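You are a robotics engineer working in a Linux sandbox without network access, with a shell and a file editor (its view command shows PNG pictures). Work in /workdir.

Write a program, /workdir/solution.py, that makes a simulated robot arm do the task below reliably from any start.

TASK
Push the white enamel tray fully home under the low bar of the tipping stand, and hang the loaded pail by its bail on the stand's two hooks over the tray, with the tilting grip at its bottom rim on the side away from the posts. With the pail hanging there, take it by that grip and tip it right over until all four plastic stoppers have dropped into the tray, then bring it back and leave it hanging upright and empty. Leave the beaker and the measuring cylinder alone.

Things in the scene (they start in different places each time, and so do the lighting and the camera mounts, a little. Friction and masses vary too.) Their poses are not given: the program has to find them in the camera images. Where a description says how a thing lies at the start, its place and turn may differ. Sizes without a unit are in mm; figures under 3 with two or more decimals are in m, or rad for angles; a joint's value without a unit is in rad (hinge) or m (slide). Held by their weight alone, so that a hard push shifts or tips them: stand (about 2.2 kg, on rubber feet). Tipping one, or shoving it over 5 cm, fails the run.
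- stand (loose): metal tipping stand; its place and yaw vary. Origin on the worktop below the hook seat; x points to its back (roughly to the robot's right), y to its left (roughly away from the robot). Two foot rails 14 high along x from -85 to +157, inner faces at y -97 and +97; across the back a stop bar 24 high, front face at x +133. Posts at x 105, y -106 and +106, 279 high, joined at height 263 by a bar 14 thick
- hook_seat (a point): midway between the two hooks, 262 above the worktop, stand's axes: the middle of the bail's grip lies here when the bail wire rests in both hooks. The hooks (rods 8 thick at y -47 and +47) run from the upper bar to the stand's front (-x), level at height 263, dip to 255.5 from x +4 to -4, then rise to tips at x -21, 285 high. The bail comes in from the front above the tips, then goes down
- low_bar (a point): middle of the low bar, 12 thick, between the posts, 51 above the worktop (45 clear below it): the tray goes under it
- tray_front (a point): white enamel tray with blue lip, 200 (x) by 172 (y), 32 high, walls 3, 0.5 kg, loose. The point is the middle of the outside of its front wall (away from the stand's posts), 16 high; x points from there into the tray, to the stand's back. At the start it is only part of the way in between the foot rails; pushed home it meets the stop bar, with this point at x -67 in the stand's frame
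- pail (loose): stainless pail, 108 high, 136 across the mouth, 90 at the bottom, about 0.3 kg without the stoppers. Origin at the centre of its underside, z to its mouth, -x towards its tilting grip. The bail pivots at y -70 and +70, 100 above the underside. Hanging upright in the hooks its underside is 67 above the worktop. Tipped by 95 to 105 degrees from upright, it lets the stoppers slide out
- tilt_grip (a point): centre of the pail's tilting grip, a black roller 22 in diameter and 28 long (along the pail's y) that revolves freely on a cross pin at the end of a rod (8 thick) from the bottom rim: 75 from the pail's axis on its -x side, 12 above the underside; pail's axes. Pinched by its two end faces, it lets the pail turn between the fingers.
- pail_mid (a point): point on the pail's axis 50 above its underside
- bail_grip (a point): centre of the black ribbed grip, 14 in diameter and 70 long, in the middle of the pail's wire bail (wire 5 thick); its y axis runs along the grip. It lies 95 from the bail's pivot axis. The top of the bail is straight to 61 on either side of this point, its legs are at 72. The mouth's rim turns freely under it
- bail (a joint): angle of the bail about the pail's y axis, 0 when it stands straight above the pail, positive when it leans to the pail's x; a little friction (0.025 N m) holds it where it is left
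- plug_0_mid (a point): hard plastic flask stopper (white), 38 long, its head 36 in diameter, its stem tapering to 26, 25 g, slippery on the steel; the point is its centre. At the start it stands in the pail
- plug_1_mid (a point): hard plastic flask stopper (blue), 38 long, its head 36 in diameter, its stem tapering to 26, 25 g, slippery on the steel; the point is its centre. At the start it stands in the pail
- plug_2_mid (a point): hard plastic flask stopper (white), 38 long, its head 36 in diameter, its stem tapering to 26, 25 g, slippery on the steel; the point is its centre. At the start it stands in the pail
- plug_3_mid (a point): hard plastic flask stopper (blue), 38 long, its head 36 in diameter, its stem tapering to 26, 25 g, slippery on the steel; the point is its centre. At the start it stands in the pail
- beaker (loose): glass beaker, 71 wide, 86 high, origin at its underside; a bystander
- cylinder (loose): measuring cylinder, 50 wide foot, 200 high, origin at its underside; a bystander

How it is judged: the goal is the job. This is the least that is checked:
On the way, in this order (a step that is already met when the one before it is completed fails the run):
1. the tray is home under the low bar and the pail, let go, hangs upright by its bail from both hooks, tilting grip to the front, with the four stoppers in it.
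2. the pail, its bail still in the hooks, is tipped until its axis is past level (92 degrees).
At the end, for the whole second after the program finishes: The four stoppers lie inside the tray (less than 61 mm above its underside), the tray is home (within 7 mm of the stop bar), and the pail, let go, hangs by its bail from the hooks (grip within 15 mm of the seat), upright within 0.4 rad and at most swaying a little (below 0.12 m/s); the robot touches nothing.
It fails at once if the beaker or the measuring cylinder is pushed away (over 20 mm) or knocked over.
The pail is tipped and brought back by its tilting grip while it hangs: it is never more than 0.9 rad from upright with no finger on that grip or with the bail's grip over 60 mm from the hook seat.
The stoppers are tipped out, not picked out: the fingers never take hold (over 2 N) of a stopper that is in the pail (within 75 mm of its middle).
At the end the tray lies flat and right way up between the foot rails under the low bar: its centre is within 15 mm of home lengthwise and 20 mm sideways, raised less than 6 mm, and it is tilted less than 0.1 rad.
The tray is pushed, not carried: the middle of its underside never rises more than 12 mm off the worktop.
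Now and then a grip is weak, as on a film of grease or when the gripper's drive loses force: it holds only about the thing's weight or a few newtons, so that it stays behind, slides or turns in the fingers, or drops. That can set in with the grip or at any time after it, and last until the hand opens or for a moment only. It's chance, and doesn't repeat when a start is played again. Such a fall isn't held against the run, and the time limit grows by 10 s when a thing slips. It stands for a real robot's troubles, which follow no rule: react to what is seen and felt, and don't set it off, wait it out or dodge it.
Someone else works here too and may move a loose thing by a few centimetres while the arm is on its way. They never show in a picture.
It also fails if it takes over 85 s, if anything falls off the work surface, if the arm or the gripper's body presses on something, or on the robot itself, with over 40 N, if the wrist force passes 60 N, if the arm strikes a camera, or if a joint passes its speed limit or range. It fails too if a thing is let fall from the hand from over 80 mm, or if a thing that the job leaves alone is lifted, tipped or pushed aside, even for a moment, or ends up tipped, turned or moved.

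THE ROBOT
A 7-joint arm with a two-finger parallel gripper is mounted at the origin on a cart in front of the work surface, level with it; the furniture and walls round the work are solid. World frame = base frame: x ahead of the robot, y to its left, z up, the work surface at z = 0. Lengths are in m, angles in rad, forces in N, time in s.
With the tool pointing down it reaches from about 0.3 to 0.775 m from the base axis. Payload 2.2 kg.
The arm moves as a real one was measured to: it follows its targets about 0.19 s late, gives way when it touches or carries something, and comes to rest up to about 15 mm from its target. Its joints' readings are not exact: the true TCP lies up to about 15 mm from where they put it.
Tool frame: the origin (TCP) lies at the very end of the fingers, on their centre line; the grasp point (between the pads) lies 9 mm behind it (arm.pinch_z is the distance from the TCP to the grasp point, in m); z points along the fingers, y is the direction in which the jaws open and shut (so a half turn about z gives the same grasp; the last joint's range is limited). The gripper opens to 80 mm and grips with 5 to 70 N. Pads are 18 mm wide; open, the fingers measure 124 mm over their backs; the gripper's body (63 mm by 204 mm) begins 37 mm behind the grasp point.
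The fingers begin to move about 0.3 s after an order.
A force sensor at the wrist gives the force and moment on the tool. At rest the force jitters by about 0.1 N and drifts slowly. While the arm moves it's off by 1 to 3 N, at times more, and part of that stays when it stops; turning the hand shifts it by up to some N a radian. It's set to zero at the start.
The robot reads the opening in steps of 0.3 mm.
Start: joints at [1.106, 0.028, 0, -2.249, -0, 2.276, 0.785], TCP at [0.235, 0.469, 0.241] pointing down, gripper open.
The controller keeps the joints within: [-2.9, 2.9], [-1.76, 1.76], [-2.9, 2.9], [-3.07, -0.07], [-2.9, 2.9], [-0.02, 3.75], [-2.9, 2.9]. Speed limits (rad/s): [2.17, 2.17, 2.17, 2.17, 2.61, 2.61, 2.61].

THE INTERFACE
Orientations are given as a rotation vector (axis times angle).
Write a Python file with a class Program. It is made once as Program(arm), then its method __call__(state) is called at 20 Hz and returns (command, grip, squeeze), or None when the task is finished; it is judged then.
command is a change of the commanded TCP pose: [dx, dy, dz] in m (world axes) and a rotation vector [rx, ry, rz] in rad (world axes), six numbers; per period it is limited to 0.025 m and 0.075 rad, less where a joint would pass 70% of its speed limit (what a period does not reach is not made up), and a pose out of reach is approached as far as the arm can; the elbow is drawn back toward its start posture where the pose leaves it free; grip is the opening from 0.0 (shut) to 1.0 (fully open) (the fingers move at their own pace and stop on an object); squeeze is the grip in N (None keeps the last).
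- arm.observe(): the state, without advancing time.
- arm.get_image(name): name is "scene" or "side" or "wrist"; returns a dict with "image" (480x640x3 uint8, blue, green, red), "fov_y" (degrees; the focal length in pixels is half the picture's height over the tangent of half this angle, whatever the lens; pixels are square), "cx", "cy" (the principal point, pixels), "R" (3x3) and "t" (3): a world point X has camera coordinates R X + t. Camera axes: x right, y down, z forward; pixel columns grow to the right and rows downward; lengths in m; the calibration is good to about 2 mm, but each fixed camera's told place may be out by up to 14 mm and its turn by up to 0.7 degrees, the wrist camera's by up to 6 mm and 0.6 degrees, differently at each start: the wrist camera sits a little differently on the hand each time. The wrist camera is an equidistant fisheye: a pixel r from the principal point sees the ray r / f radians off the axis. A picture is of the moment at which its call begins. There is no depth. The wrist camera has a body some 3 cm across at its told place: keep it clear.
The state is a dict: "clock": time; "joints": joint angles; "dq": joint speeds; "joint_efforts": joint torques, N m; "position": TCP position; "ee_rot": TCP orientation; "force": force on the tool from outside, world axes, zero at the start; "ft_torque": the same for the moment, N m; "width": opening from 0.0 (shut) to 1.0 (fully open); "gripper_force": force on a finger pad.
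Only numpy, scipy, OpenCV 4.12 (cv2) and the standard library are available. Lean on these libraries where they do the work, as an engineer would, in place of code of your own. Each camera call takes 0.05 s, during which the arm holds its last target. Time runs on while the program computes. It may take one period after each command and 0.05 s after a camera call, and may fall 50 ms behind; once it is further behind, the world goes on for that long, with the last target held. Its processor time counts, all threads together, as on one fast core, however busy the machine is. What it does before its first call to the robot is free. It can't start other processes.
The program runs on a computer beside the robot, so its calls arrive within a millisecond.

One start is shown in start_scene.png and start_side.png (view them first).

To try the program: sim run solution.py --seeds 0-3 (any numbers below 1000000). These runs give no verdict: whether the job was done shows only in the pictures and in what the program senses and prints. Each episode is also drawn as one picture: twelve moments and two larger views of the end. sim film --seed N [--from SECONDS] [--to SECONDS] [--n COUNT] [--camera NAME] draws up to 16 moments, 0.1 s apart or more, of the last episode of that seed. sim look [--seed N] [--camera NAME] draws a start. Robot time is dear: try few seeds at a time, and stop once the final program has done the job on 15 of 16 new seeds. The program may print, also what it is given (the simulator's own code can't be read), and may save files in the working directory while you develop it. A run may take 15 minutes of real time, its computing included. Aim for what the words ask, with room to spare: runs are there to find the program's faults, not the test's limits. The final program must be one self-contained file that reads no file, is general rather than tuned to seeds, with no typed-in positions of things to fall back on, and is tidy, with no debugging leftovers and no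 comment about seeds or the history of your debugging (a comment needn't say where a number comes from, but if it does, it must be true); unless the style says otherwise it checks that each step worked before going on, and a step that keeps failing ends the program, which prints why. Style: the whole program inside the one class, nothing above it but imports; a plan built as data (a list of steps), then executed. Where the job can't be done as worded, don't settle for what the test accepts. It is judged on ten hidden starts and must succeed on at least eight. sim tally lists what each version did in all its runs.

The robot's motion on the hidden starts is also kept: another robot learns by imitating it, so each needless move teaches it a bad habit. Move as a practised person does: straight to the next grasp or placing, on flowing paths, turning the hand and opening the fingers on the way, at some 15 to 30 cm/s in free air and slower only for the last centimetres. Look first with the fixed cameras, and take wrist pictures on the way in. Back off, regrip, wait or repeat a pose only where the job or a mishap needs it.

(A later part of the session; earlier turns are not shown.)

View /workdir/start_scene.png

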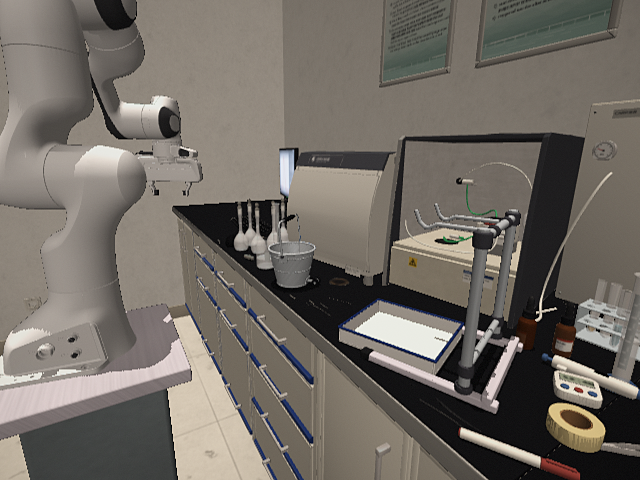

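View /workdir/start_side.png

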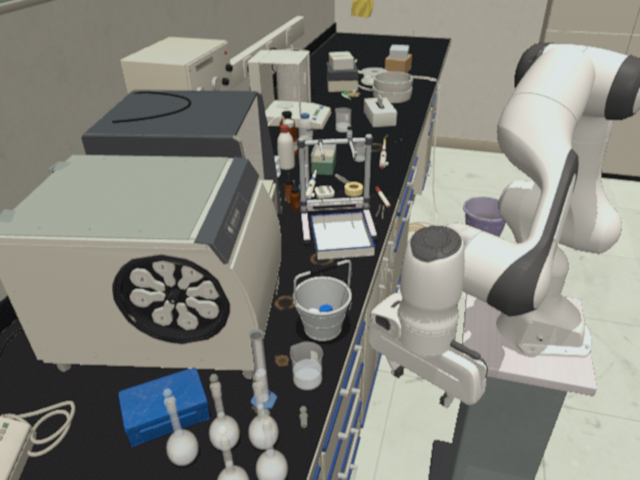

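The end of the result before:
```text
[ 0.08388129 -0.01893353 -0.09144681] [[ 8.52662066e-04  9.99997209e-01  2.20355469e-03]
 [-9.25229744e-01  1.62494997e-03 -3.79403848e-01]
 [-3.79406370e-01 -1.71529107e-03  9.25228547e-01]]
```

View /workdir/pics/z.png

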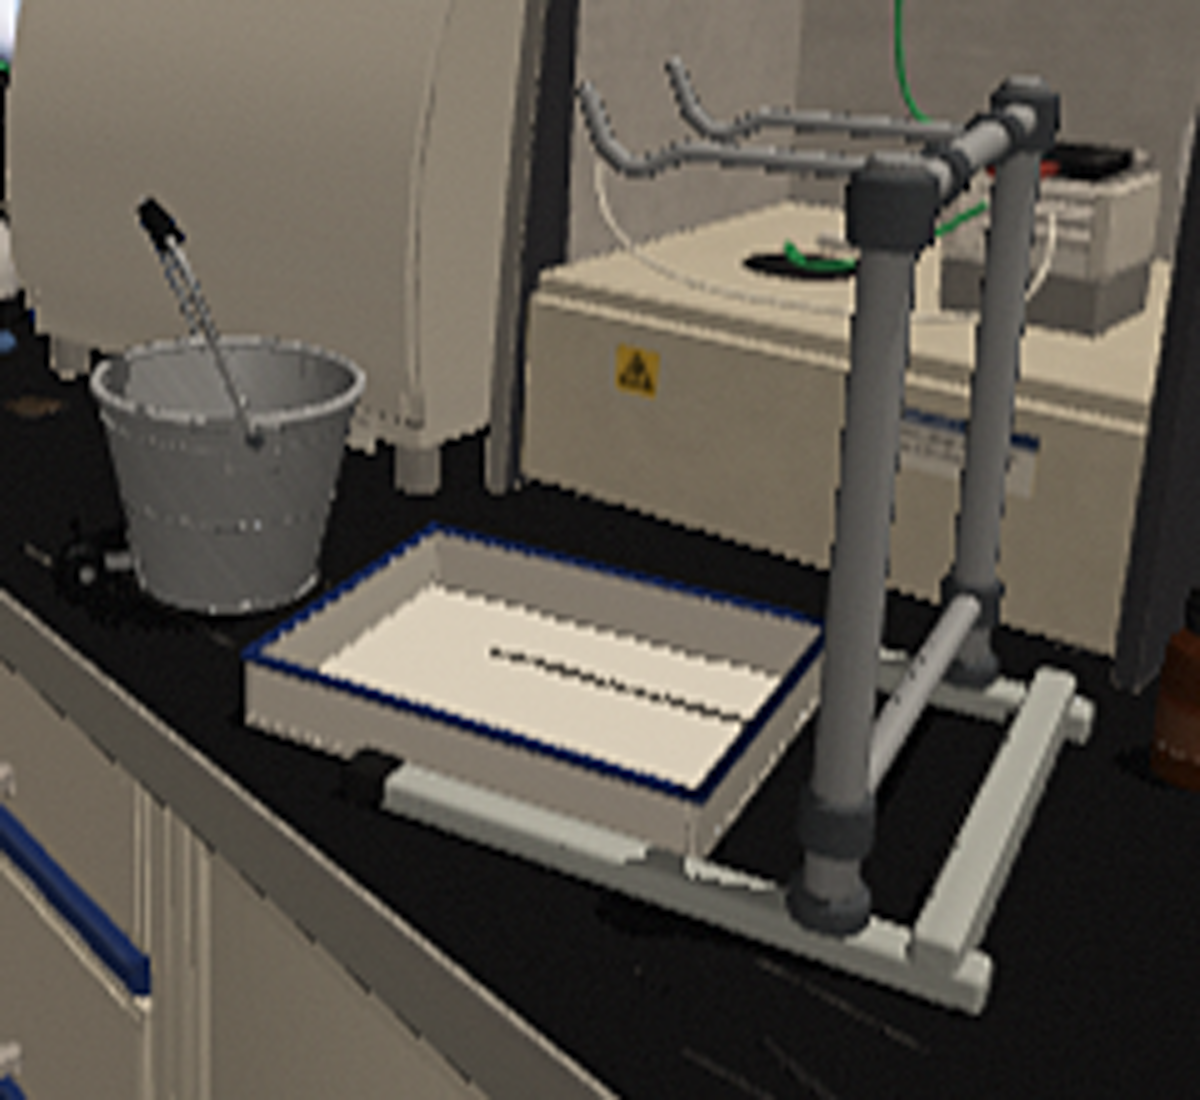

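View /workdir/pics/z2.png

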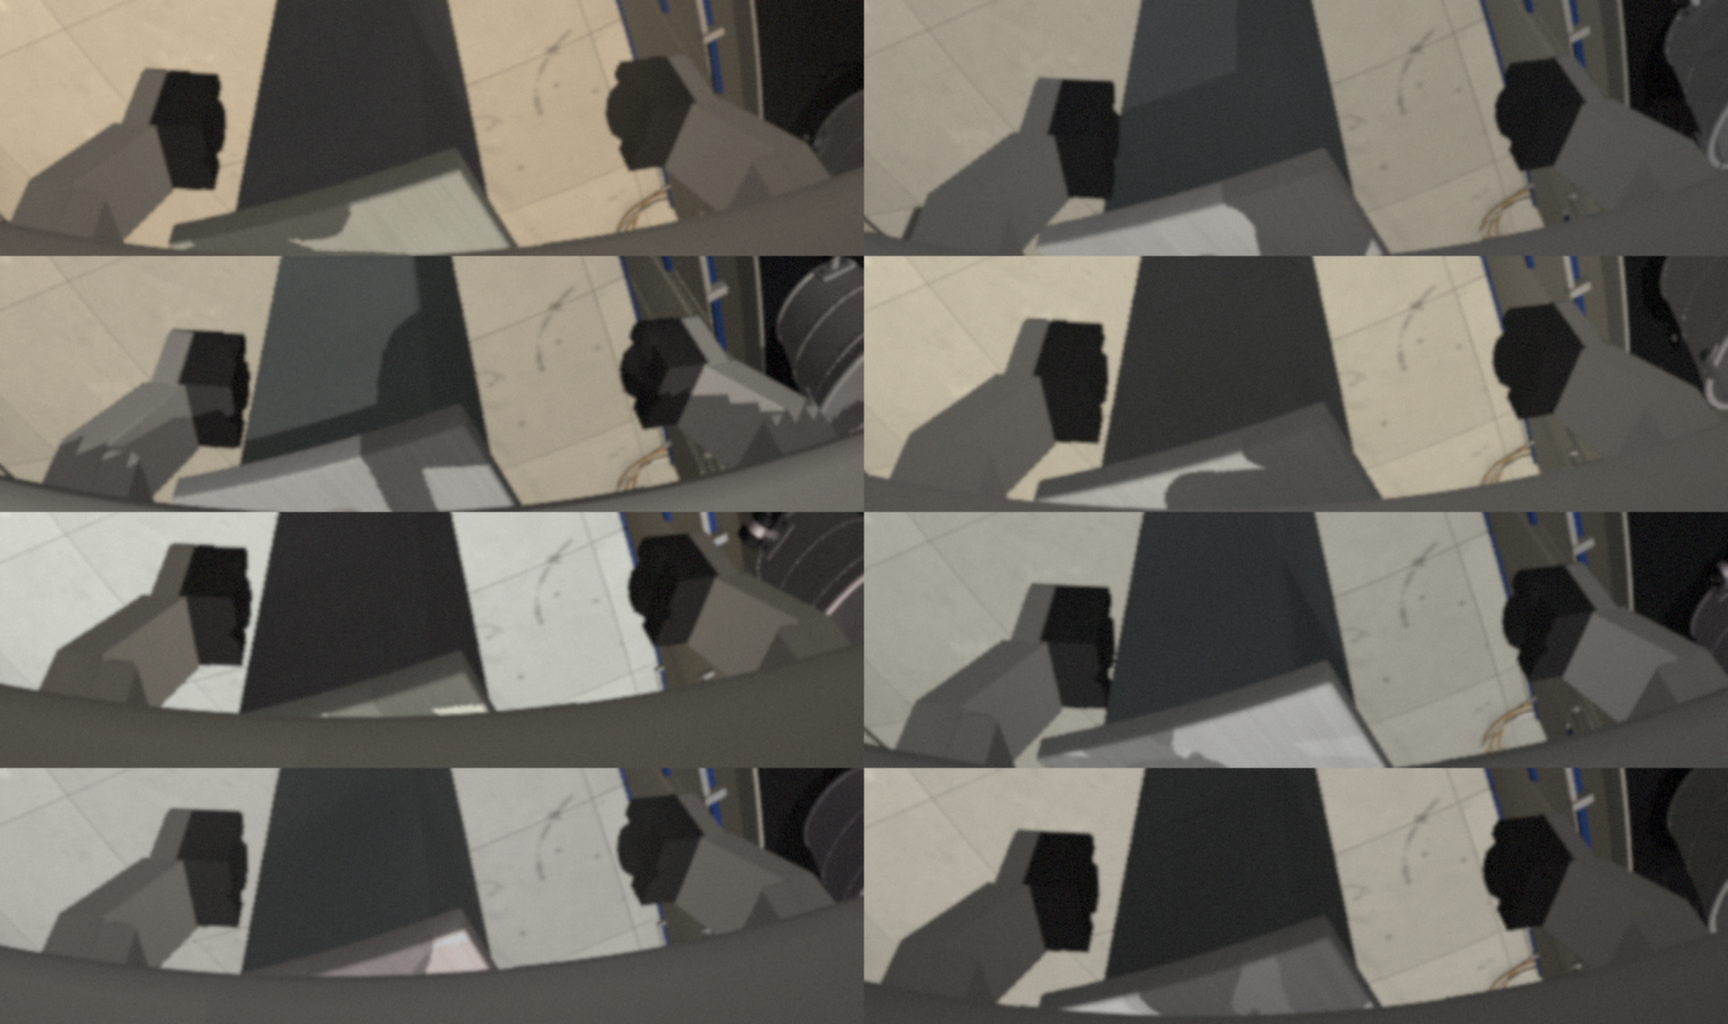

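```bash
cd /workdir; cat > dev/coarse.py <<'E'
import pickle,glob,cv2,numpy as np,time
from scipy.spatial.transform import Rotation as Ro
def view(c,fish=False):
    R=np.array(c['R']);t=np.array(c['t'])
    return dict(img=c['image'],R=R,o=-R.T@t,f=240/np.tan(np.radians(c['fov_y'])/2),c=np.array([c['cx'],c['cy']]),fish=fish)
def proj(v,P):
    X=(P-v['o'])@v['R'].T
    if v['fish']:
        r=np.hypot(X[...,0],X[...,1])+1e-9; k=np.arctan2(r,X[...,2])/r
    else: k=1/np.maximum(X[...,2],1e-3)
    return X[...,:2]*(k*v['f'])[...,None]+v['c']
def line(a,b,r=0,step=20):
    a=np.array(a,float);b=np.array(b,float);L=np.linalg.norm(b-a);n=max(1,int(L/step+.5))
    P=a+(b-a)*((np.arange(n)+.5)/n)[:,None];T=np.tile((b-a)/L,(n,1))
    return np.vstack([np.c_[P/1e3,T,np.full(n,s/1e3)] for s in ((r,-r) if r else (0,))])
def ring(R,z,r=0,n=32):
    a=np.arange(n)*2*np.pi/n
    return np.vstack([np.c_[R*np.cos(a)/1e3,R*np.sin(a)/1e3,0*a+z/1e3,-np.sin(a),np.cos(a),0*a,0*a+s/1e3] for s in ((r,-r) if r else (0,))])
stand=np.vstack([l for s in(-1,1) for l in (line((105,106*s,70),(105,106*s,245),9),line((-65,97*s,14),(90,97*s,14)),line((-65,115*s,14),(90,115*s,14)),line((20,47*s,263),(95,47*s,263),4))]+[line((105,-90,263),(105,90,263),7),line((105,-90,51),(105,90,51),6),line((133,-95,24),(133,95,24)),line((149,-95,24),(149,95,24))])
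tray=np.vstack([line((0,-86,32),(0,86,32)),line((200,-86,32),(200,86,32)),line((0,-86,32),(200,-86,32)),line((0,86,32),(200,86,32)),line((0,-86,0),(0,86,0))])
def pail(eye):
    a=np.arctan2(eye[1],eye[0]);d=np.hypot(*eye[:2]);k=23/108
    b=np.arccos(np.clip((.045+k*eye[2])/d,-1,1))
    bot=ring(45,0);bot=bot[(bot[:,:2]@eye[:2])/.045>.045+k*eye[2]]
    return np.vstack([ring(70,107),bot]+[line((45*np.cos(q),45*np.sin(q),0),(68*np.cos(q),68*np.sin(q),108),0,12) for q in (a+b,a-b)])
def dts(v,cap=8):
    g=cv2.GaussianBlur(np.sqrt(cv2.cvtColor(v['img'],6).astype(np.float32)*255),(0,0),.8)
    gx=cv2.Sobel(g,cv2.CV_32F,1,0);gy=cv2.Sobel(g,cv2.CV_32F,0,1)
    e=cv2.Canny(gx.astype(np.int16),gy.astype(np.int16),20,45,L2gradient=True)>0
    an=np.arctan2(gy,gx)*8/np.pi
    v['dt']=np.stack([np.minimum(cv2.distanceTransform((~(e&(np.abs((an-k+4)%8-4)<.9))).astype(np.uint8),cv2.DIST_L2,3),cap) for k in range(8)])
def place(M,h,v):
    h=np.atleast_2d(h);R=Ro.from_euler('z',h[:,3:4]).as_matrix()
    P=M[:,:3]@R.transpose(0,2,1)+h[:,None,:3];T=M[:,3:6]@R.transpose(0,2,1)
    n=np.cross(T,P-v['o']);P=P+n*(M[:,6]/np.linalg.norm(n,axis=-1))[...,None]
    u=proj(v,P);d=proj(v,P+T*.001)-u
    return u,d
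def cost(M,h,v):
    u,d=place(M,h,v);k=np.round(np.arctan2(d[...,0],-d[...,1])*8/np.pi).astype(int)%8
    u=np.round(u).astype(int)
    return v['dt'][k,u[...,1].clip(0,479),u[...,0].clip(0,639)].mean(1)
def grid(c,span,step):
    ax=[c[i]+np.arange(-round(span[i]/step[i]),round(span[i]/step[i])+1)*step[i] for i in range(4)]
    return np.stack(np.meshgrid(*ax),-1).reshape(-1,4)
def search(M,v,c,span,step):
    h=grid(c,span,step);s=cost(M,h,v);best=[]
    for i in np.argsort(s)[:6]:
        g=grid(h[i],np.minimum(step,span),np.array(step)/3);q=cost(M,g,v);best.append((q.min(),g[q.argmin()]))
    return min(best,key=lambda b:b[0])
if __name__=='__main__':
  out=[]
  for f in sorted(glob.glob('data/cap_*.pkl')):
    d=pickle.load(open(f,'rb'));row=''
    for n in('side','scene'):
        v=view(d[n]);dts(v)
        t0=time.time()
        s,h=search(stand,v,[.48,-.2,0,-np.pi/2],[.12,.2,0,.4],[.015,.015,1,.1])
        c=h+[-.15*np.cos(h[3]),-.15*np.sin(h[3]),0,0]
        s2,h2=search(tray,v,c,[.03,.08,0,.15],[.01,.01,1,.05])
        Mp=pail(v['o']-[.45,.2,0])
        s3,h3=search(Mp,v,[.48,.2,0,0],[.15,.25,0,0],[.01,.01,1,1])
        rel=Ro.from_euler('z',-h[3]).apply([h2[:3]-h[:3],h3[:3]-h[:3]])
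        print(n[:2],'stand %.1f'%s,np.round(h[[0,1,3]]+[0,0,np.pi/2],3),'tray %.1f'%s2,np.round(rel[0,:2],3),round(h2[3]-h[3],2),'pail %.1f'%s3,np.round(h3[:2],3),np.round(rel[1,:2],3),round(time.time()-t0,2))
        im=cv2.resize(v['img'],None,fx=2,fy=2)
        for M,hh,col in((stand,h,(0,0,255)),(tray,h2,(0,255,0)),(Mp,h3,(0,255,255))):
            for p in place(M,hh,v)[0][0]: cv2.circle(im,tuple((p*2+.5).astype(int)),1,col,-1)
        out.append(im[280:760,520:820] if n=='side' else im[360:840,480:1080])
  cv2.imwrite('pics/z.png',np.vstack([np.hstack(out[i:i+4]) for i in range(0,12,4)]))
E
python3 dev/coarse.py
```

View /workdir/pics/z.png

```text
si stand 1.1 [ 0.575 -0.285  0.4  ] tray 1.7 [-0.147 -0.001] -0.02 pail 0.8 [ 0.513 -0.043] [-0.247  0.037] 1.19
sc stand 1.3 [ 0.58  -0.29   0.433] tray 0.9 [-0.147 -0.001] 0.0 pail 0.7 [ 0.523 -0.05 ] [-0.242  0.049] 0.32
si stand 1.2 [ 0.59  -0.23   0.133] tray 1.0 [-0.147 -0.   ] 0.05 pail 0.5 [0.49  0.143] [-0.383 -0.049] 0.35
sc stand 1.4 [ 0.61 -0.25  0.1 ] tray 0.9 [-0.139  0.012] 0.0 pail 0.9 [0.52  0.147] [-0.404 -0.05 ] 0.37
si stand 1.2 [ 0.59  -0.27   0.133] tray 0.6 [-0.164 -0.002] 0.02 pail 0.8 [0.483 0.137] [-0.417 -0.052] 0.37
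sc stand 1.2 [ 0.565 -0.27   0.133] tray 1.0 [-0.14   0.002] 0.0 pail 0.6 [0.467 0.123] [-0.403 -0.045] 0.33
si stand 1.0 [ 0.575 -0.275  0.3  ] tray 1.0 [-0.149  0.003] -0.02 pail 0.6 [0.497 0.143] [-0.423  0.049] 0.34
sc stand 1.1 [ 0.56 -0.26  0.3 ] tray 1.1 [-0.148 -0.004] 0.02 pail 0.7 [0.477 0.13 ] [-0.397  0.036] 0.35
si stand 0.7 [ 0.56  -0.26   0.233] tray 0.7 [-0.141  0.008] -0.02 pail 0.8 [0.453 0.14 ] [-0.414 -0.011] 0.31
sc stand 1.1 [ 0.56  -0.26   0.233] tray 0.9 [-0.127 -0.005] -0.02 pail 0.6 [0.447 0.127] [-0.402 -0.021] 0.32
si stand 0.9 [ 0.59  -0.23   0.233] tray 1.8 [-0.177  0.003] 0.0 pail 0.7 [0.527 0.007] [-0.245 -0.007] 0.37
sc stand 1.4 [ 0.6   -0.215  0.233] tray 0.8 [-0.128  0.005] 0.02 pail 0.6 [0.537 0.03 ] [-0.253 -0.005] 0.32
si stand 0.9 [ 0.595 -0.285  0.167] tray 0.7 [-0.133  0.001] 0.0 pail 0.4 [0.5   0.097] [-0.392 -0.03 ] 0.31
sc stand 1.1 [ 0.595 -0.305  0.133] tray 1.1 [-0.14   0.002] -0.02 pail 0.8 [0.497 0.093] [-0.408 -0.045] 0.33
si stand 0.7 [ 0.585 -0.25   0.2  ] tray 0.7 [-0.149  0.007] 0.0 pail 0.8 [0.5   0.127] [-0.386 -0.008] 0.35
sc stand 1.2 [ 0.565 -0.26   0.2  ] tray 1.2 [-0.149  0.003] 0.02 pail 0.6 [0.493 0.11 ] [-0.377  0.003] 0.33
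si stand 0.7 [ 0.595 -0.29   0.167] tray 0.7 [-0.139 -0.012] 0.02 pail 0.6 [0.507 0.137] [-0.435 -0.016] 0.33
sc stand 1.5 [ 0.615 -0.315  0.167] tray 1.0 [-0.147 -0.001] 0.02 pail 1.0 [0.53  0.147] [-0.469 -0.007] 0.34
si stand 1.1 [ 0.575 -0.235  0.167] tray 0.8 [-0.122  0.005] -0.02 pail 0.5 [0.493 0.107] [-0.35  -0.024] 0.36
sc stand 1.4 [ 0.58  -0.275  0.133] tray 1.0 [-0.129  0.004] -0.02 pail 0.7 [0.497 0.097] [-0.379 -0.033] 0.33
si stand 0.8 [ 0.59  -0.27   0.333] tray 0.6 [-0.142 -0.006] 0.02 pail 0.9 [0.453 0.077] [-0.372 -0.016] 0.34
sc stand 1.2 [ 0.595 -0.235  0.367] tray 1.1 [-0.125  0.008] -0.03 pail 0.7 [0.463 0.09 ] [-0.351 -0.006] 0.46
si stand 2.0 [ 0.615 -0.215  0.333] tray 1.4 [-0.121  0.032] -0.1 pail 0.7 [0.517 0.117] [-0.346  0.016] 0.4
sc stand 1.2 [ 0.6   -0.245  0.133] tray 0.9 [-0.146  0.003] -0.05 pail 1.0 [0.477 0.097] [-0.355 -0.077] 0.48
si stand 0.8 [ 0.575 -0.22   0.167] tray 1.4 [-0.148 -0.007] -0.03 pail 0.6 [0.51  0.103] [-0.33 -0.01] 0.37
sc stand 1.2 [ 0.555 -0.22   0.167] tray 1.0 [-0.142 -0.012] 0.0 pail 0.8 [0.493 0.08 ] [-0.306 -0.011] 0.39
si stand 1.1 [ 0.615 -0.215  0.267] tray 1.5 [-0.075  0.01 ] -0.12 pail 0.6 [0.533 0.063] [-0.29  -0.005] 0.56
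sc stand 1.6 [ 0.6   -0.215  0.233] tray 0.8 [-0.14   0.015] -0.03 pail 1.0 [0.523 0.083] [-0.308 -0.006] 0.54
si stand 0.9 [ 0.57  -0.255  0.167] tray 0.6 [-0.143  0.002] -0.02 pail 0.5 [0.507 0.123] [-0.384  0.   ] 0.61
sc stand 1.1 [ 0.575 -0.275  0.133] tray 1.1 [-0.144 -0.004] -0.02 pail 0.7 [0.517 0.1  ] [-0.379 -0.008] 0.53
si stand 1.0 [ 0.57  -0.31   0.233] tray 2.0 [-0.078 -0.014] 0.02 pail 0.7 [ 0.503 -0.01 ] [-0.307  0.005] 0.44
sc stand 1.3 [ 0.57  -0.295  0.267] tray 1.2 [-0.147 -0.001] 0.0 pail 0.6 [ 0.507 -0.007] [-0.295  0.015] 0.35
```

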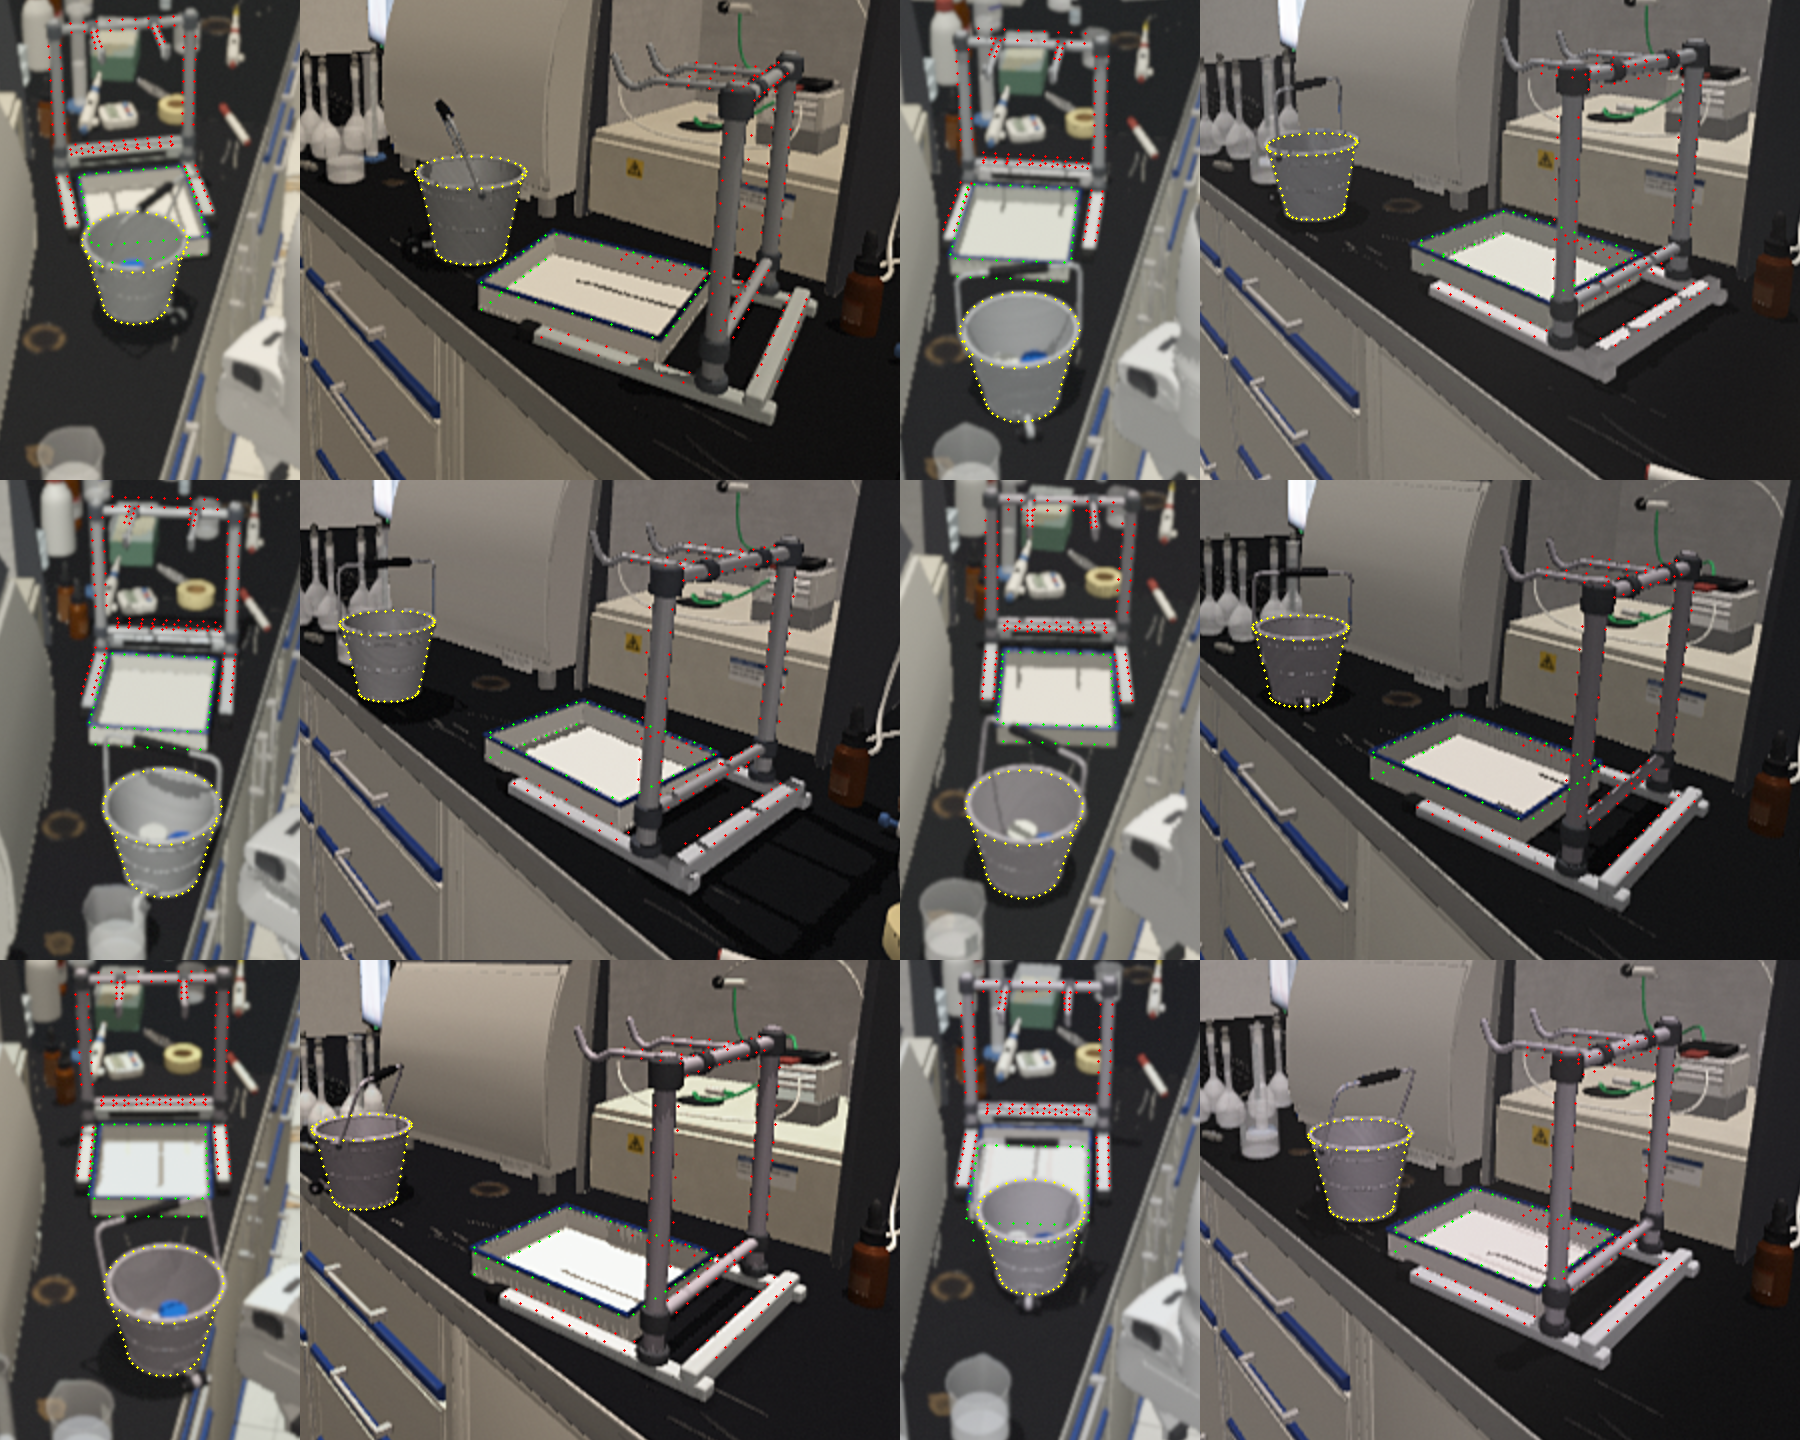

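```bash
cd /workdir; cat > dev/kin.py <<'E'
import numpy as np
from scipy.spatial.transform import Rotation as Ro
DH=[(0,.333,0),(0,0,-1),(0,.316,1),(.0825,0,1),(-.0825,.384,-1),(0,0,1),(.088,0,1)]
q0=np.array([1.106,0.028,0,-2.249,0,2.276,.785])
def fk(q,L=.107+.1122):
    T=np.eye(4);F=[]
    for (a,d,al),t in zip(DH,q):
        al*=np.pi/2;c,s,ca,sa=np.cos(t),np.sin(t),np.cos(al),np.sin(al)
        T=T@np.array([[c,-s,0,a],[s*ca,c*ca,-sa,-d*sa],[s*sa,c*sa,ca,d*ca],[0,0,0,1]]);F.append(T)
    p=T[:3,3]+L*T[:3,2];R=T[:3,:3]@Ro.from_euler('z',-np.pi/4).as_matrix()
    J=np.array([np.r_[np.cross(f[:3,2],p-f[:3,3]),f[:3,2]] for f in F]).T
    return p,R,J,F
def rot(y,p,r): return Ro.from_euler('ZYX',[y,p,r+np.pi]).as_matrix()
def go(q,a,b,n=60):
    for s in np.r_[np.linspace(0,1,n),np.ones(30)]:
        x=np.array(a)+(np.array(b)-a)*s
        for _ in range(2):
            p,R,J,F=fk(q);e=np.r_[x[:3]-p,Ro.from_matrix(rot(*x[3:])@R.T).as_rotvec()]
            Jp=np.linalg.pinv(J);q=q+Jp@e+.1*(np.eye(7)-Jp@J)@(q0-q)
    return q
if __name__=='__main__':
  np.set_printoptions(precision=2,suppress=True,linewidth=150)
  print(np.round(fk(q0)[0],4).tolist())
  s=[.235,.469,.241,1.106,0,0]
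  for yaw in(-1.87,-2.1,3.9,4.1):
    for p,r in((0,0),(.3,0),(-.3,0),(0,.3),(0,-.3)):
        print(yaw,p,r,go(q0,s,[.5,.1,.19,yaw,p,r]))
  for (x,y,w) in((.56,-.22,.1),(.62,-.31,.1),(.56,-.31,.45),(.62,-.22,.45)):
    a=w-np.pi/2;P=lambda u,z:[x+u*np.cos(a),y+u*np.sin(a),z]
    q=q0;prev=s
    for n,t in(('hang',P(0,.255)+[w,0,0]),('pre',P(-.18,.016)+[a,-1.02,0]),('push',P(-.072,.016)+[a,-1.02,0]),('grip',P(-.068,.075)+[a,-1.02,0]),('mid',P(-.13,.17)+[a,-1.02,0]),('top',P(-.07,.26)+[a,-1.02,0])):
        q=go(q,prev,t);prev=t;F=fk(q)[3];print(n,q,'elbow',F[3][:3,3],'wrist',F[5][:3,3],F[6][:3,3],'j6ax',F[5][:3,2])
E
python3 dev/kin.py; python3 - <<'E'
import sys;sys.path.insert(0,'/workdir/dev')
from coarse import *
d=pickle.load(open(sorted(glob.glob('/workdir/data/cap_*.pkl'))[3],'rb'))
o=[]
for n in('side','scene'):
    v=view(d[n]);im=cv2.resize(v['img'],None,fx=1.5,fy=1.5)
    for x in (.4,.5,.6,.65,.7,.75):
        for y in np.arange(-.5,.51,.1):
            p=proj(v,np.array([x,y,0]))*1.5;cv2.circle(im,tuple(p.astype(int)),2,(0,0,255) if x!=.7 else(0,255,0),-1)
            if x==.4:cv2.putText(im,'%.1f'%y,tuple(p.astype(int)),0,.4,(0,255,255))
    for y in(0,.3):
      for z in(.1,.2,.3,.4):
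        p=proj(v,np.array([.7,y,z]))*1.5;cv2.circle(im,tuple(p.astype(int)),2,(0,255,0),-1)
    o.append(im)
cv2.imwrite('/workdir/pics/z.png',np.hstack(o))
E
```

View /workdir/pics/z.png

```text
[0.2352, 0.4691, 0.2409]
-1.87 0 0 [ 0.76  0.09 -0.56 -2.34  0.07  2.42  2.8 ]
-1.87 0.3 0 [ 0.66  0.05 -0.51 -2.42  0.52  2.53  2.39]
-1.87 -0.3 0 [ 0.93  0.19 -0.67 -2.21 -0.16  2.2   3.03]
-1.87 0 0.3 [ 0.66  0.01 -0.47 -2.52 -0.39  2.77  3.2 ]
-1.87 0 -0.3 [ 0.74  0.25 -0.61 -2.11  0.3   2.02  2.61]
-2.1 0 0 [ 0.77  0.09 -0.57 -2.34  0.07  2.42  3.03]
-2.1 0.3 0 [ 0.66  0.03 -0.49 -2.47  0.51  2.63  2.63]
-2.1 -0.3 0 [ 0.97  0.24 -0.73 -2.17 -0.07  2.13  3.17]
-2.1 0 0.3 [ 0.7   0.02 -0.49 -2.49 -0.45  2.69  3.49]
-2.1 0 -0.3 [ 0.74  0.23 -0.62 -2.14  0.35  2.05  2.79]
3.9 0 0 [ 0.49  0.08 -0.29 -2.34  0.03  2.42 -2.94]
3.9 0.3 0 [ 0.62  0.01 -0.43 -2.51  0.43  2.74 -3.3 ]
3.9 -0.3 0 [ 0.38  0.21 -0.14 -2.12 -0.13  2.06 -2.79]
3.9 0 0.3 [ 0.61  0.04 -0.37 -2.44 -0.47  2.57 -2.49]
3.9 0 -0.3 [ 0.3   0.16 -0.18 -2.19  0.32  2.15 -3.2 ]
4.1 0 0 [ 0.48  0.08 -0.28 -2.34  0.03  2.42 -3.14]
4.1 0.3 0 [ 0.58  0.02 -0.4  -2.48  0.49  2.67 -3.55]
4.1 -0.3 0 [ 0.41  0.19 -0.15 -2.15 -0.19  2.1  -2.94]
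4.1 0 0.3 [ 0.62  0.02 -0.4  -2.47 -0.47  2.65 -2.7 ]
4.1 0 -0.3 [ 0.27  0.18 -0.14 -2.16  0.26  2.1  -3.35]
hang [ 0.18  0.27 -0.59 -1.95  0.18  2.16  0.19] elbow [ 0.15 -0.02  0.62] wrist [ 0.48 -0.18  0.47] [ 0.56 -0.22  0.47] j6ax [-0.47 -0.88  0.  ]
pre [ 1.32  1.37 -1.04 -2.11  0.28  2.54  2.56] elbow [0.15 0.29 0.35] wrist [0.44 0.13 0.15] [0.52 0.14 0.13] j6ax [ 0.25 -0.49  0.84]
push [ 1.14  1.45 -1.05 -2.12  0.41  2.73  2.37] elbow [0.2  0.26 0.33] wrist [0.45 0.03 0.13] [0.53 0.04 0.13] j6ax [ 0.06 -0.52  0.85]
grip [ 1.18  1.36 -1.14 -2.19  0.38  2.71  2.3 ] elbow [0.19 0.26 0.37] wrist [0.45 0.03 0.19] [0.53 0.03 0.19] j6ax [-0.01 -0.53  0.85]
mid [ 1.39  1.2  -1.32 -2.26  0.23  2.53  2.31] elbow [0.13 0.28 0.43] wrist [0.44 0.09 0.28] [0.53 0.1  0.28] j6ax [ 0.01 -0.52  0.85]
top [ 1.35  1.14 -1.49 -2.27  0.21  2.54  2.12] elbow [0.14 0.26 0.46] wrist [0.45 0.04 0.36] [0.53 0.04 0.37] j6ax [-0.18 -0.53  0.83]
hang [-0.12  0.54 -0.43 -1.52  0.24  2.01  0.09] elbow [ 0.22 -0.06  0.57] wrist [ 0.55 -0.26  0.47] [ 0.62 -0.31  0.47] j6ax [-0.56 -0.83  0.  ]
pre [ 1.05  1.44 -1.06 -1.94  0.27  2.63  2.46] elbow [0.22 0.24 0.33] wrist [0.5  0.04 0.14] [0.58 0.05 0.13] j6ax [ 0.15 -0.51  0.85]
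push [ 0.84  1.5  -1.07 -1.88  0.35  2.77  2.31] elbow [0.27 0.19 0.32] wrist [ 0.51 -0.06  0.13] [ 0.59 -0.05  0.13] j6ax [ 0.01 -0.52  0.85]
grip [ 0.87  1.4  -1.14 -1.95  0.32  2.76  2.24] elbow [0.26 0.19 0.35] wrist [ 0.51 -0.06  0.18] [ 0.59 -0.06  0.19] j6ax [-0.06 -0.53  0.85]
mid [ 1.07  1.22 -1.27 -2.06  0.2   2.62  2.24] elbow [0.22 0.23 0.42] wrist [0.5  0.   0.28] [0.59 0.01 0.28] j6ax [-0.06 -0.53  0.85]
top [ 1.    1.1  -1.39 -2.03  0.13  2.62  2.11] elbow [0.22 0.2  0.46] wrist [ 0.51 -0.05  0.36] [ 0.59 -0.05  0.37] j6ax [-0.2  -0.53  0.83]
hang [-0.05  0.38 -0.51 -1.78  0.21  2.11 -0.3 ] elbow [ 0.18 -0.05  0.6 ] wrist [ 0.49 -0.26  0.47] [ 0.56 -0.31  0.47] j6ax [-0.6 -0.8  0. ]
pre [ 1.15  1.34 -0.81 -2.41  1.    3.34  1.7 ] elbow [0.19 0.27 0.35] wrist [0.33 0.02 0.08] [0.4  0.02 0.13] j6ax [-0.37 -0.64  0.67]
push [ 0.71  1.27 -0.75 -2.2   0.95  3.53  1.44] elbow [0.28 0.17 0.37] wrist [ 0.38 -0.07  0.07] [ 0.45 -0.08  0.13] j6ax [-0.58 -0.63  0.52]
grip [ 0.76  1.14 -0.84 -2.29  0.91  3.49  1.38] elbow [0.27 0.17 0.42] wrist [ 0.39 -0.07  0.13] [ 0.45 -0.08  0.19] j6ax [-0.62 -0.62  0.48]
mid [ 1.19  1.05 -1.15 -2.54  0.82  3.28  1.48] elbow [0.18 0.24 0.46] wrist [ 0.36 -0.02  0.23] [ 0.42 -0.02  0.28] j6ax [-0.55 -0.64  0.54]
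top [ 1.14  0.93 -1.37 -2.46  0.66  3.2   1.37] elbow [0.18 0.21 0.51] wrist [ 0.39 -0.07  0.31] [ 0.45 -0.08  0.37] j6ax [-0.62 -0.62  0.47]
hang [ 0.04  0.42 -0.44 -1.7   0.2   2.08 -0.13] elbow [ 0.2  -0.03  0.59] wrist [ 0.54 -0.18  0.47] [ 0.62 -0.22  0.47] j6ax [-0.45 -0.89  0.  ]
pre [ 1.38  1.46 -0.99 -2.28  0.65  2.99  2.11] elbow [0.13 0.3  0.32] wrist [0.38 0.08 0.11] [0.46 0.11 0.13] j6ax [ 0.01 -0.56  0.83]
push [ 1.06  1.48 -0.98 -2.13  0.71  3.13  1.91] elbow [0.22 0.25 0.32] wrist [ 0.43 -0.    0.1 ] [0.51 0.01 0.13] j6ax [-0.19 -0.61  0.77]
grip [ 1.09  1.36 -1.05 -2.21  0.68  3.12  1.83] elbow [0.21 0.25 0.36] wrist [ 0.43 -0.    0.15] [0.51 0.01 0.19] j6ax [-0.26 -0.63  0.74]
mid [ 1.38  1.22 -1.26 -2.39  0.56  2.97  1.85] elbow [0.14 0.28 0.42] wrist [0.4  0.05 0.25] [0.48 0.07 0.28] j6ax [-0.24 -0.62  0.75]
top [ 1.28  1.09 -1.42 -2.33  0.46  2.94  1.7 ] elbow [0.16 0.25 0.47] wrist [0.43 0.01 0.33] [0.51 0.01 0.37] j6ax [-0.37 -0.64  0.68]
```

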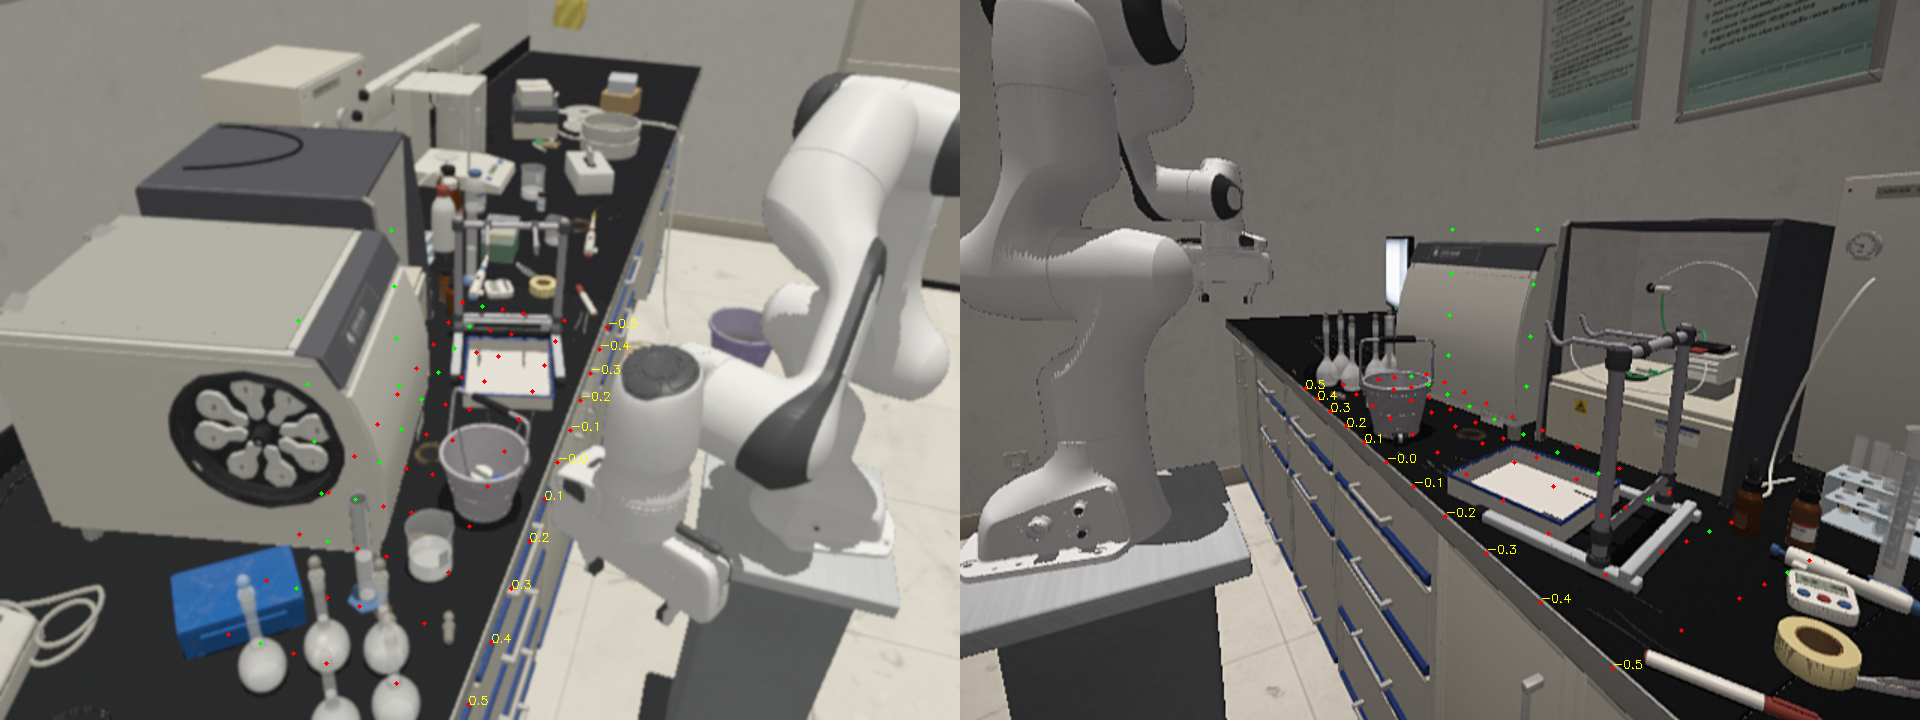

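```bash
cd /workdir; cat > dev/clear.py <<'E'
from kin import *
S={4:[(0,.055,0,.06),(0,.075,0,.06),(0,0,-.22,.06),(0,.05,-.18,.05),(0,.08,-.14,.03),(0,.09,-.08,.03)],5:[(0,0,0,.06),(.08,.03,0,.06),(.08,-.01,0,.06)],6:[(0,0,.07,.05),(.04,.06,.085,.02),(.06,.04,.085,.02)]}
def sph(q):
    F=fk(q)[3];return np.array([np.r_[(F[k]@np.r_[s[:3],1])[:3],s[3]] for k in S for s in S[k]])
if __name__=='__main__':
 np.set_printoptions(precision=2,suppress=True,linewidth=150)
 s=[.235,.469,.241,1.106,0,0]
 for pit in(45,52,58):
  for dy in (0,1):
   for (x,y,w) in((.56,-.22,.1),(.62,-.31,.1),(.56,-.31,.45),(.62,-.22,.45),(.58,-.26,.27)):
    a=w-np.pi/2;P=lambda u,z:[x+u*np.cos(a),y+u*np.sin(a),z]
    q=q0;prev=s;o=[];b=a-dy*max(0,w-.15);pp=-np.radians(pit)
    for n,t in(('hang',P(0,.255)+[w,0,0]),('pre',P(-.18,.013)+[b,pp,0]),('push',P(-.072,.013)+[b,pp,0]),('grip',P(-.068,.075)+[a,pp,0])):
        q=go(q,prev,t);prev=t;c=sph(q)
        if n!='hang':o.append('%s z%4.0f ymax%4.0f q7 %.2f'%(n,1e3*(c[:,2]-c[:,3]).min(),1e3*(c[[0,1,6,7,8],1]+.06).max(),q[6]))
    print(pit,dy,(x,y,w),*o)
E
cd dev; python3 clear.py
```

```text
45 0 (0.56, -0.22, 0.1) pre z  56 ymax 216 q7 2.38 push z  44 ymax 122 q7 2.17 grip z 104 ymax 120 q7 2.13
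45 0 (0.62, -0.31, 0.1) pre z  50 ymax 133 q7 2.27 push z  42 ymax  35 q7 2.11 grip z 102 ymax  33 q7 2.07
45 0 (0.56, -0.31, 0.45) pre z  26 ymax 125 q7 1.50 push z  27 ymax  33 q7 1.39 grip z  89 ymax  31 q7 1.35
45 0 (0.62, -0.22, 0.45) pre z  32 ymax 190 q7 1.88 push z  28 ymax 106 q7 1.70 grip z  90 ymax 104 q7 1.68
45 0 (0.58, -0.26, 0.27) pre z  39 ymax 173 q7 2.06 push z  32 ymax  81 q7 1.86 grip z  93 ymax  79 q7 1.83
45 1 (0.56, -0.22, 0.1) pre z  56 ymax 216 q7 2.38 push z  44 ymax 122 q7 2.17 grip z 104 ymax 120 q7 2.13
45 1 (0.62, -0.31, 0.1) pre z  50 ymax 133 q7 2.27 push z  42 ymax  35 q7 2.11 grip z 102 ymax  33 q7 2.07
45 1 (0.56, -0.31, 0.45) pre z  37 ymax 127 q7 2.00 push z  32 ymax  37 q7 1.86 grip z  89 ymax  31 q7 1.35
45 1 (0.62, -0.22, 0.45) pre z  51 ymax 200 q7 2.29 push z  43 ymax 112 q7 2.15 grip z  90 ymax 104 q7 1.68
45 1 (0.58, -0.26, 0.27) pre z  47 ymax 176 q7 2.21 push z  38 ymax  83 q7 2.03 grip z  93 ymax  79 q7 1.83
52 0 (0.56, -0.22, 0.1) pre z  37 ymax 221 q7 2.47 push z  23 ymax 126 q7 2.27 grip z  82 ymax 125 q7 2.21
52 0 (0.62, -0.31, 0.1) pre z  30 ymax 137 q7 2.37 push z  20 ymax  39 q7 2.22 grip z  78 ymax  38 q7 2.16
52 0 (0.56, -0.31, 0.45) pre z  -3 ymax 128 q7 1.57 push z  -3 ymax  38 q7 1.41 grip z  60 ymax  37 q7 1.37
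52 0 (0.62, -0.22, 0.45) pre z   8 ymax 189 q7 2.00 push z   1 ymax 106 q7 1.80 grip z  62 ymax 106 q7 1.74
52 0 (0.58, -0.26, 0.27) pre z  17 ymax 174 q7 2.17 push z   7 ymax  83 q7 1.96 grip z  67 ymax  82 q7 1.91
52 1 (0.56, -0.22, 0.1) pre z  37 ymax 221 q7 2.47 push z  23 ymax 126 q7 2.27 grip z  82 ymax 125 q7 2.21
52 1 (0.62, -0.31, 0.1) pre z  30 ymax 137 q7 2.37 push z  20 ymax  39 q7 2.22 grip z  78 ymax  38 q7 2.16
52 1 (0.56, -0.31, 0.45) pre z  14 ymax 130 q7 2.12 push z   7 ymax  40 q7 1.97 grip z  60 ymax  37 q7 1.37
52 1 (0.62, -0.22, 0.45) pre z  31 ymax 203 q7 2.39 push z  22 ymax 115 q7 2.25 grip z  62 ymax 106 q7 1.74
52 1 (0.58, -0.26, 0.27) pre z  26 ymax 179 q7 2.32 push z  15 ymax  86 q7 2.14 grip z  67 ymax  82 q7 1.91
58 0 (0.56, -0.22, 0.1) pre z  21 ymax 228 q7 2.55 push z   6 ymax 127 q7 2.37 grip z  63 ymax 127 q7 2.29
58 0 (0.62, -0.31, 0.1) pre z  13 ymax 139 q7 2.46 push z   2 ymax  40 q7 2.31 grip z  59 ymax  40 q7 2.24
58 0 (0.56, -0.31, 0.45) pre z -22 ymax 150 q7 1.11 push z  -5 ymax  57 q7 0.75 grip z  57 ymax  53 q7 0.64
58 0 (0.62, -0.22, 0.45) pre z -11 ymax 190 q7 2.11 push z -21 ymax 103 q7 1.90 grip z  38 ymax 104 q7 1.82
58 0 (0.58, -0.26, 0.27) pre z  -1 ymax 175 q7 2.27 push z -13 ymax  81 q7 2.07 grip z  45 ymax  82 q7 1.99
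58 1 (0.56, -0.22, 0.1) pre z  21 ymax 228 q7 2.55 push z   6 ymax 127 q7 2.37 grip z  63 ymax 127 q7 2.29
58 1 (0.62, -0.31, 0.1) pre z  13 ymax 139 q7 2.46 push z   2 ymax  40 q7 2.31 grip z  59 ymax  40 q7 2.24
58 1 (0.56, -0.31, 0.45) pre z  -3 ymax 129 q7 2.23 push z -12 ymax  40 q7 2.08 grip z  34 ymax  39 q7 1.38
58 1 (0.62, -0.22, 0.45) pre z  15 ymax 209 q7 2.47 push z   5 ymax 116 q7 2.34 grip z  38 ymax 104 q7 1.82
58 1 (0.58, -0.26, 0.27) pre z   9 ymax 181 q7 2.41 push z  -3 ymax  86 q7 2.24 grip z  45 ymax  82 q7 1.99
```

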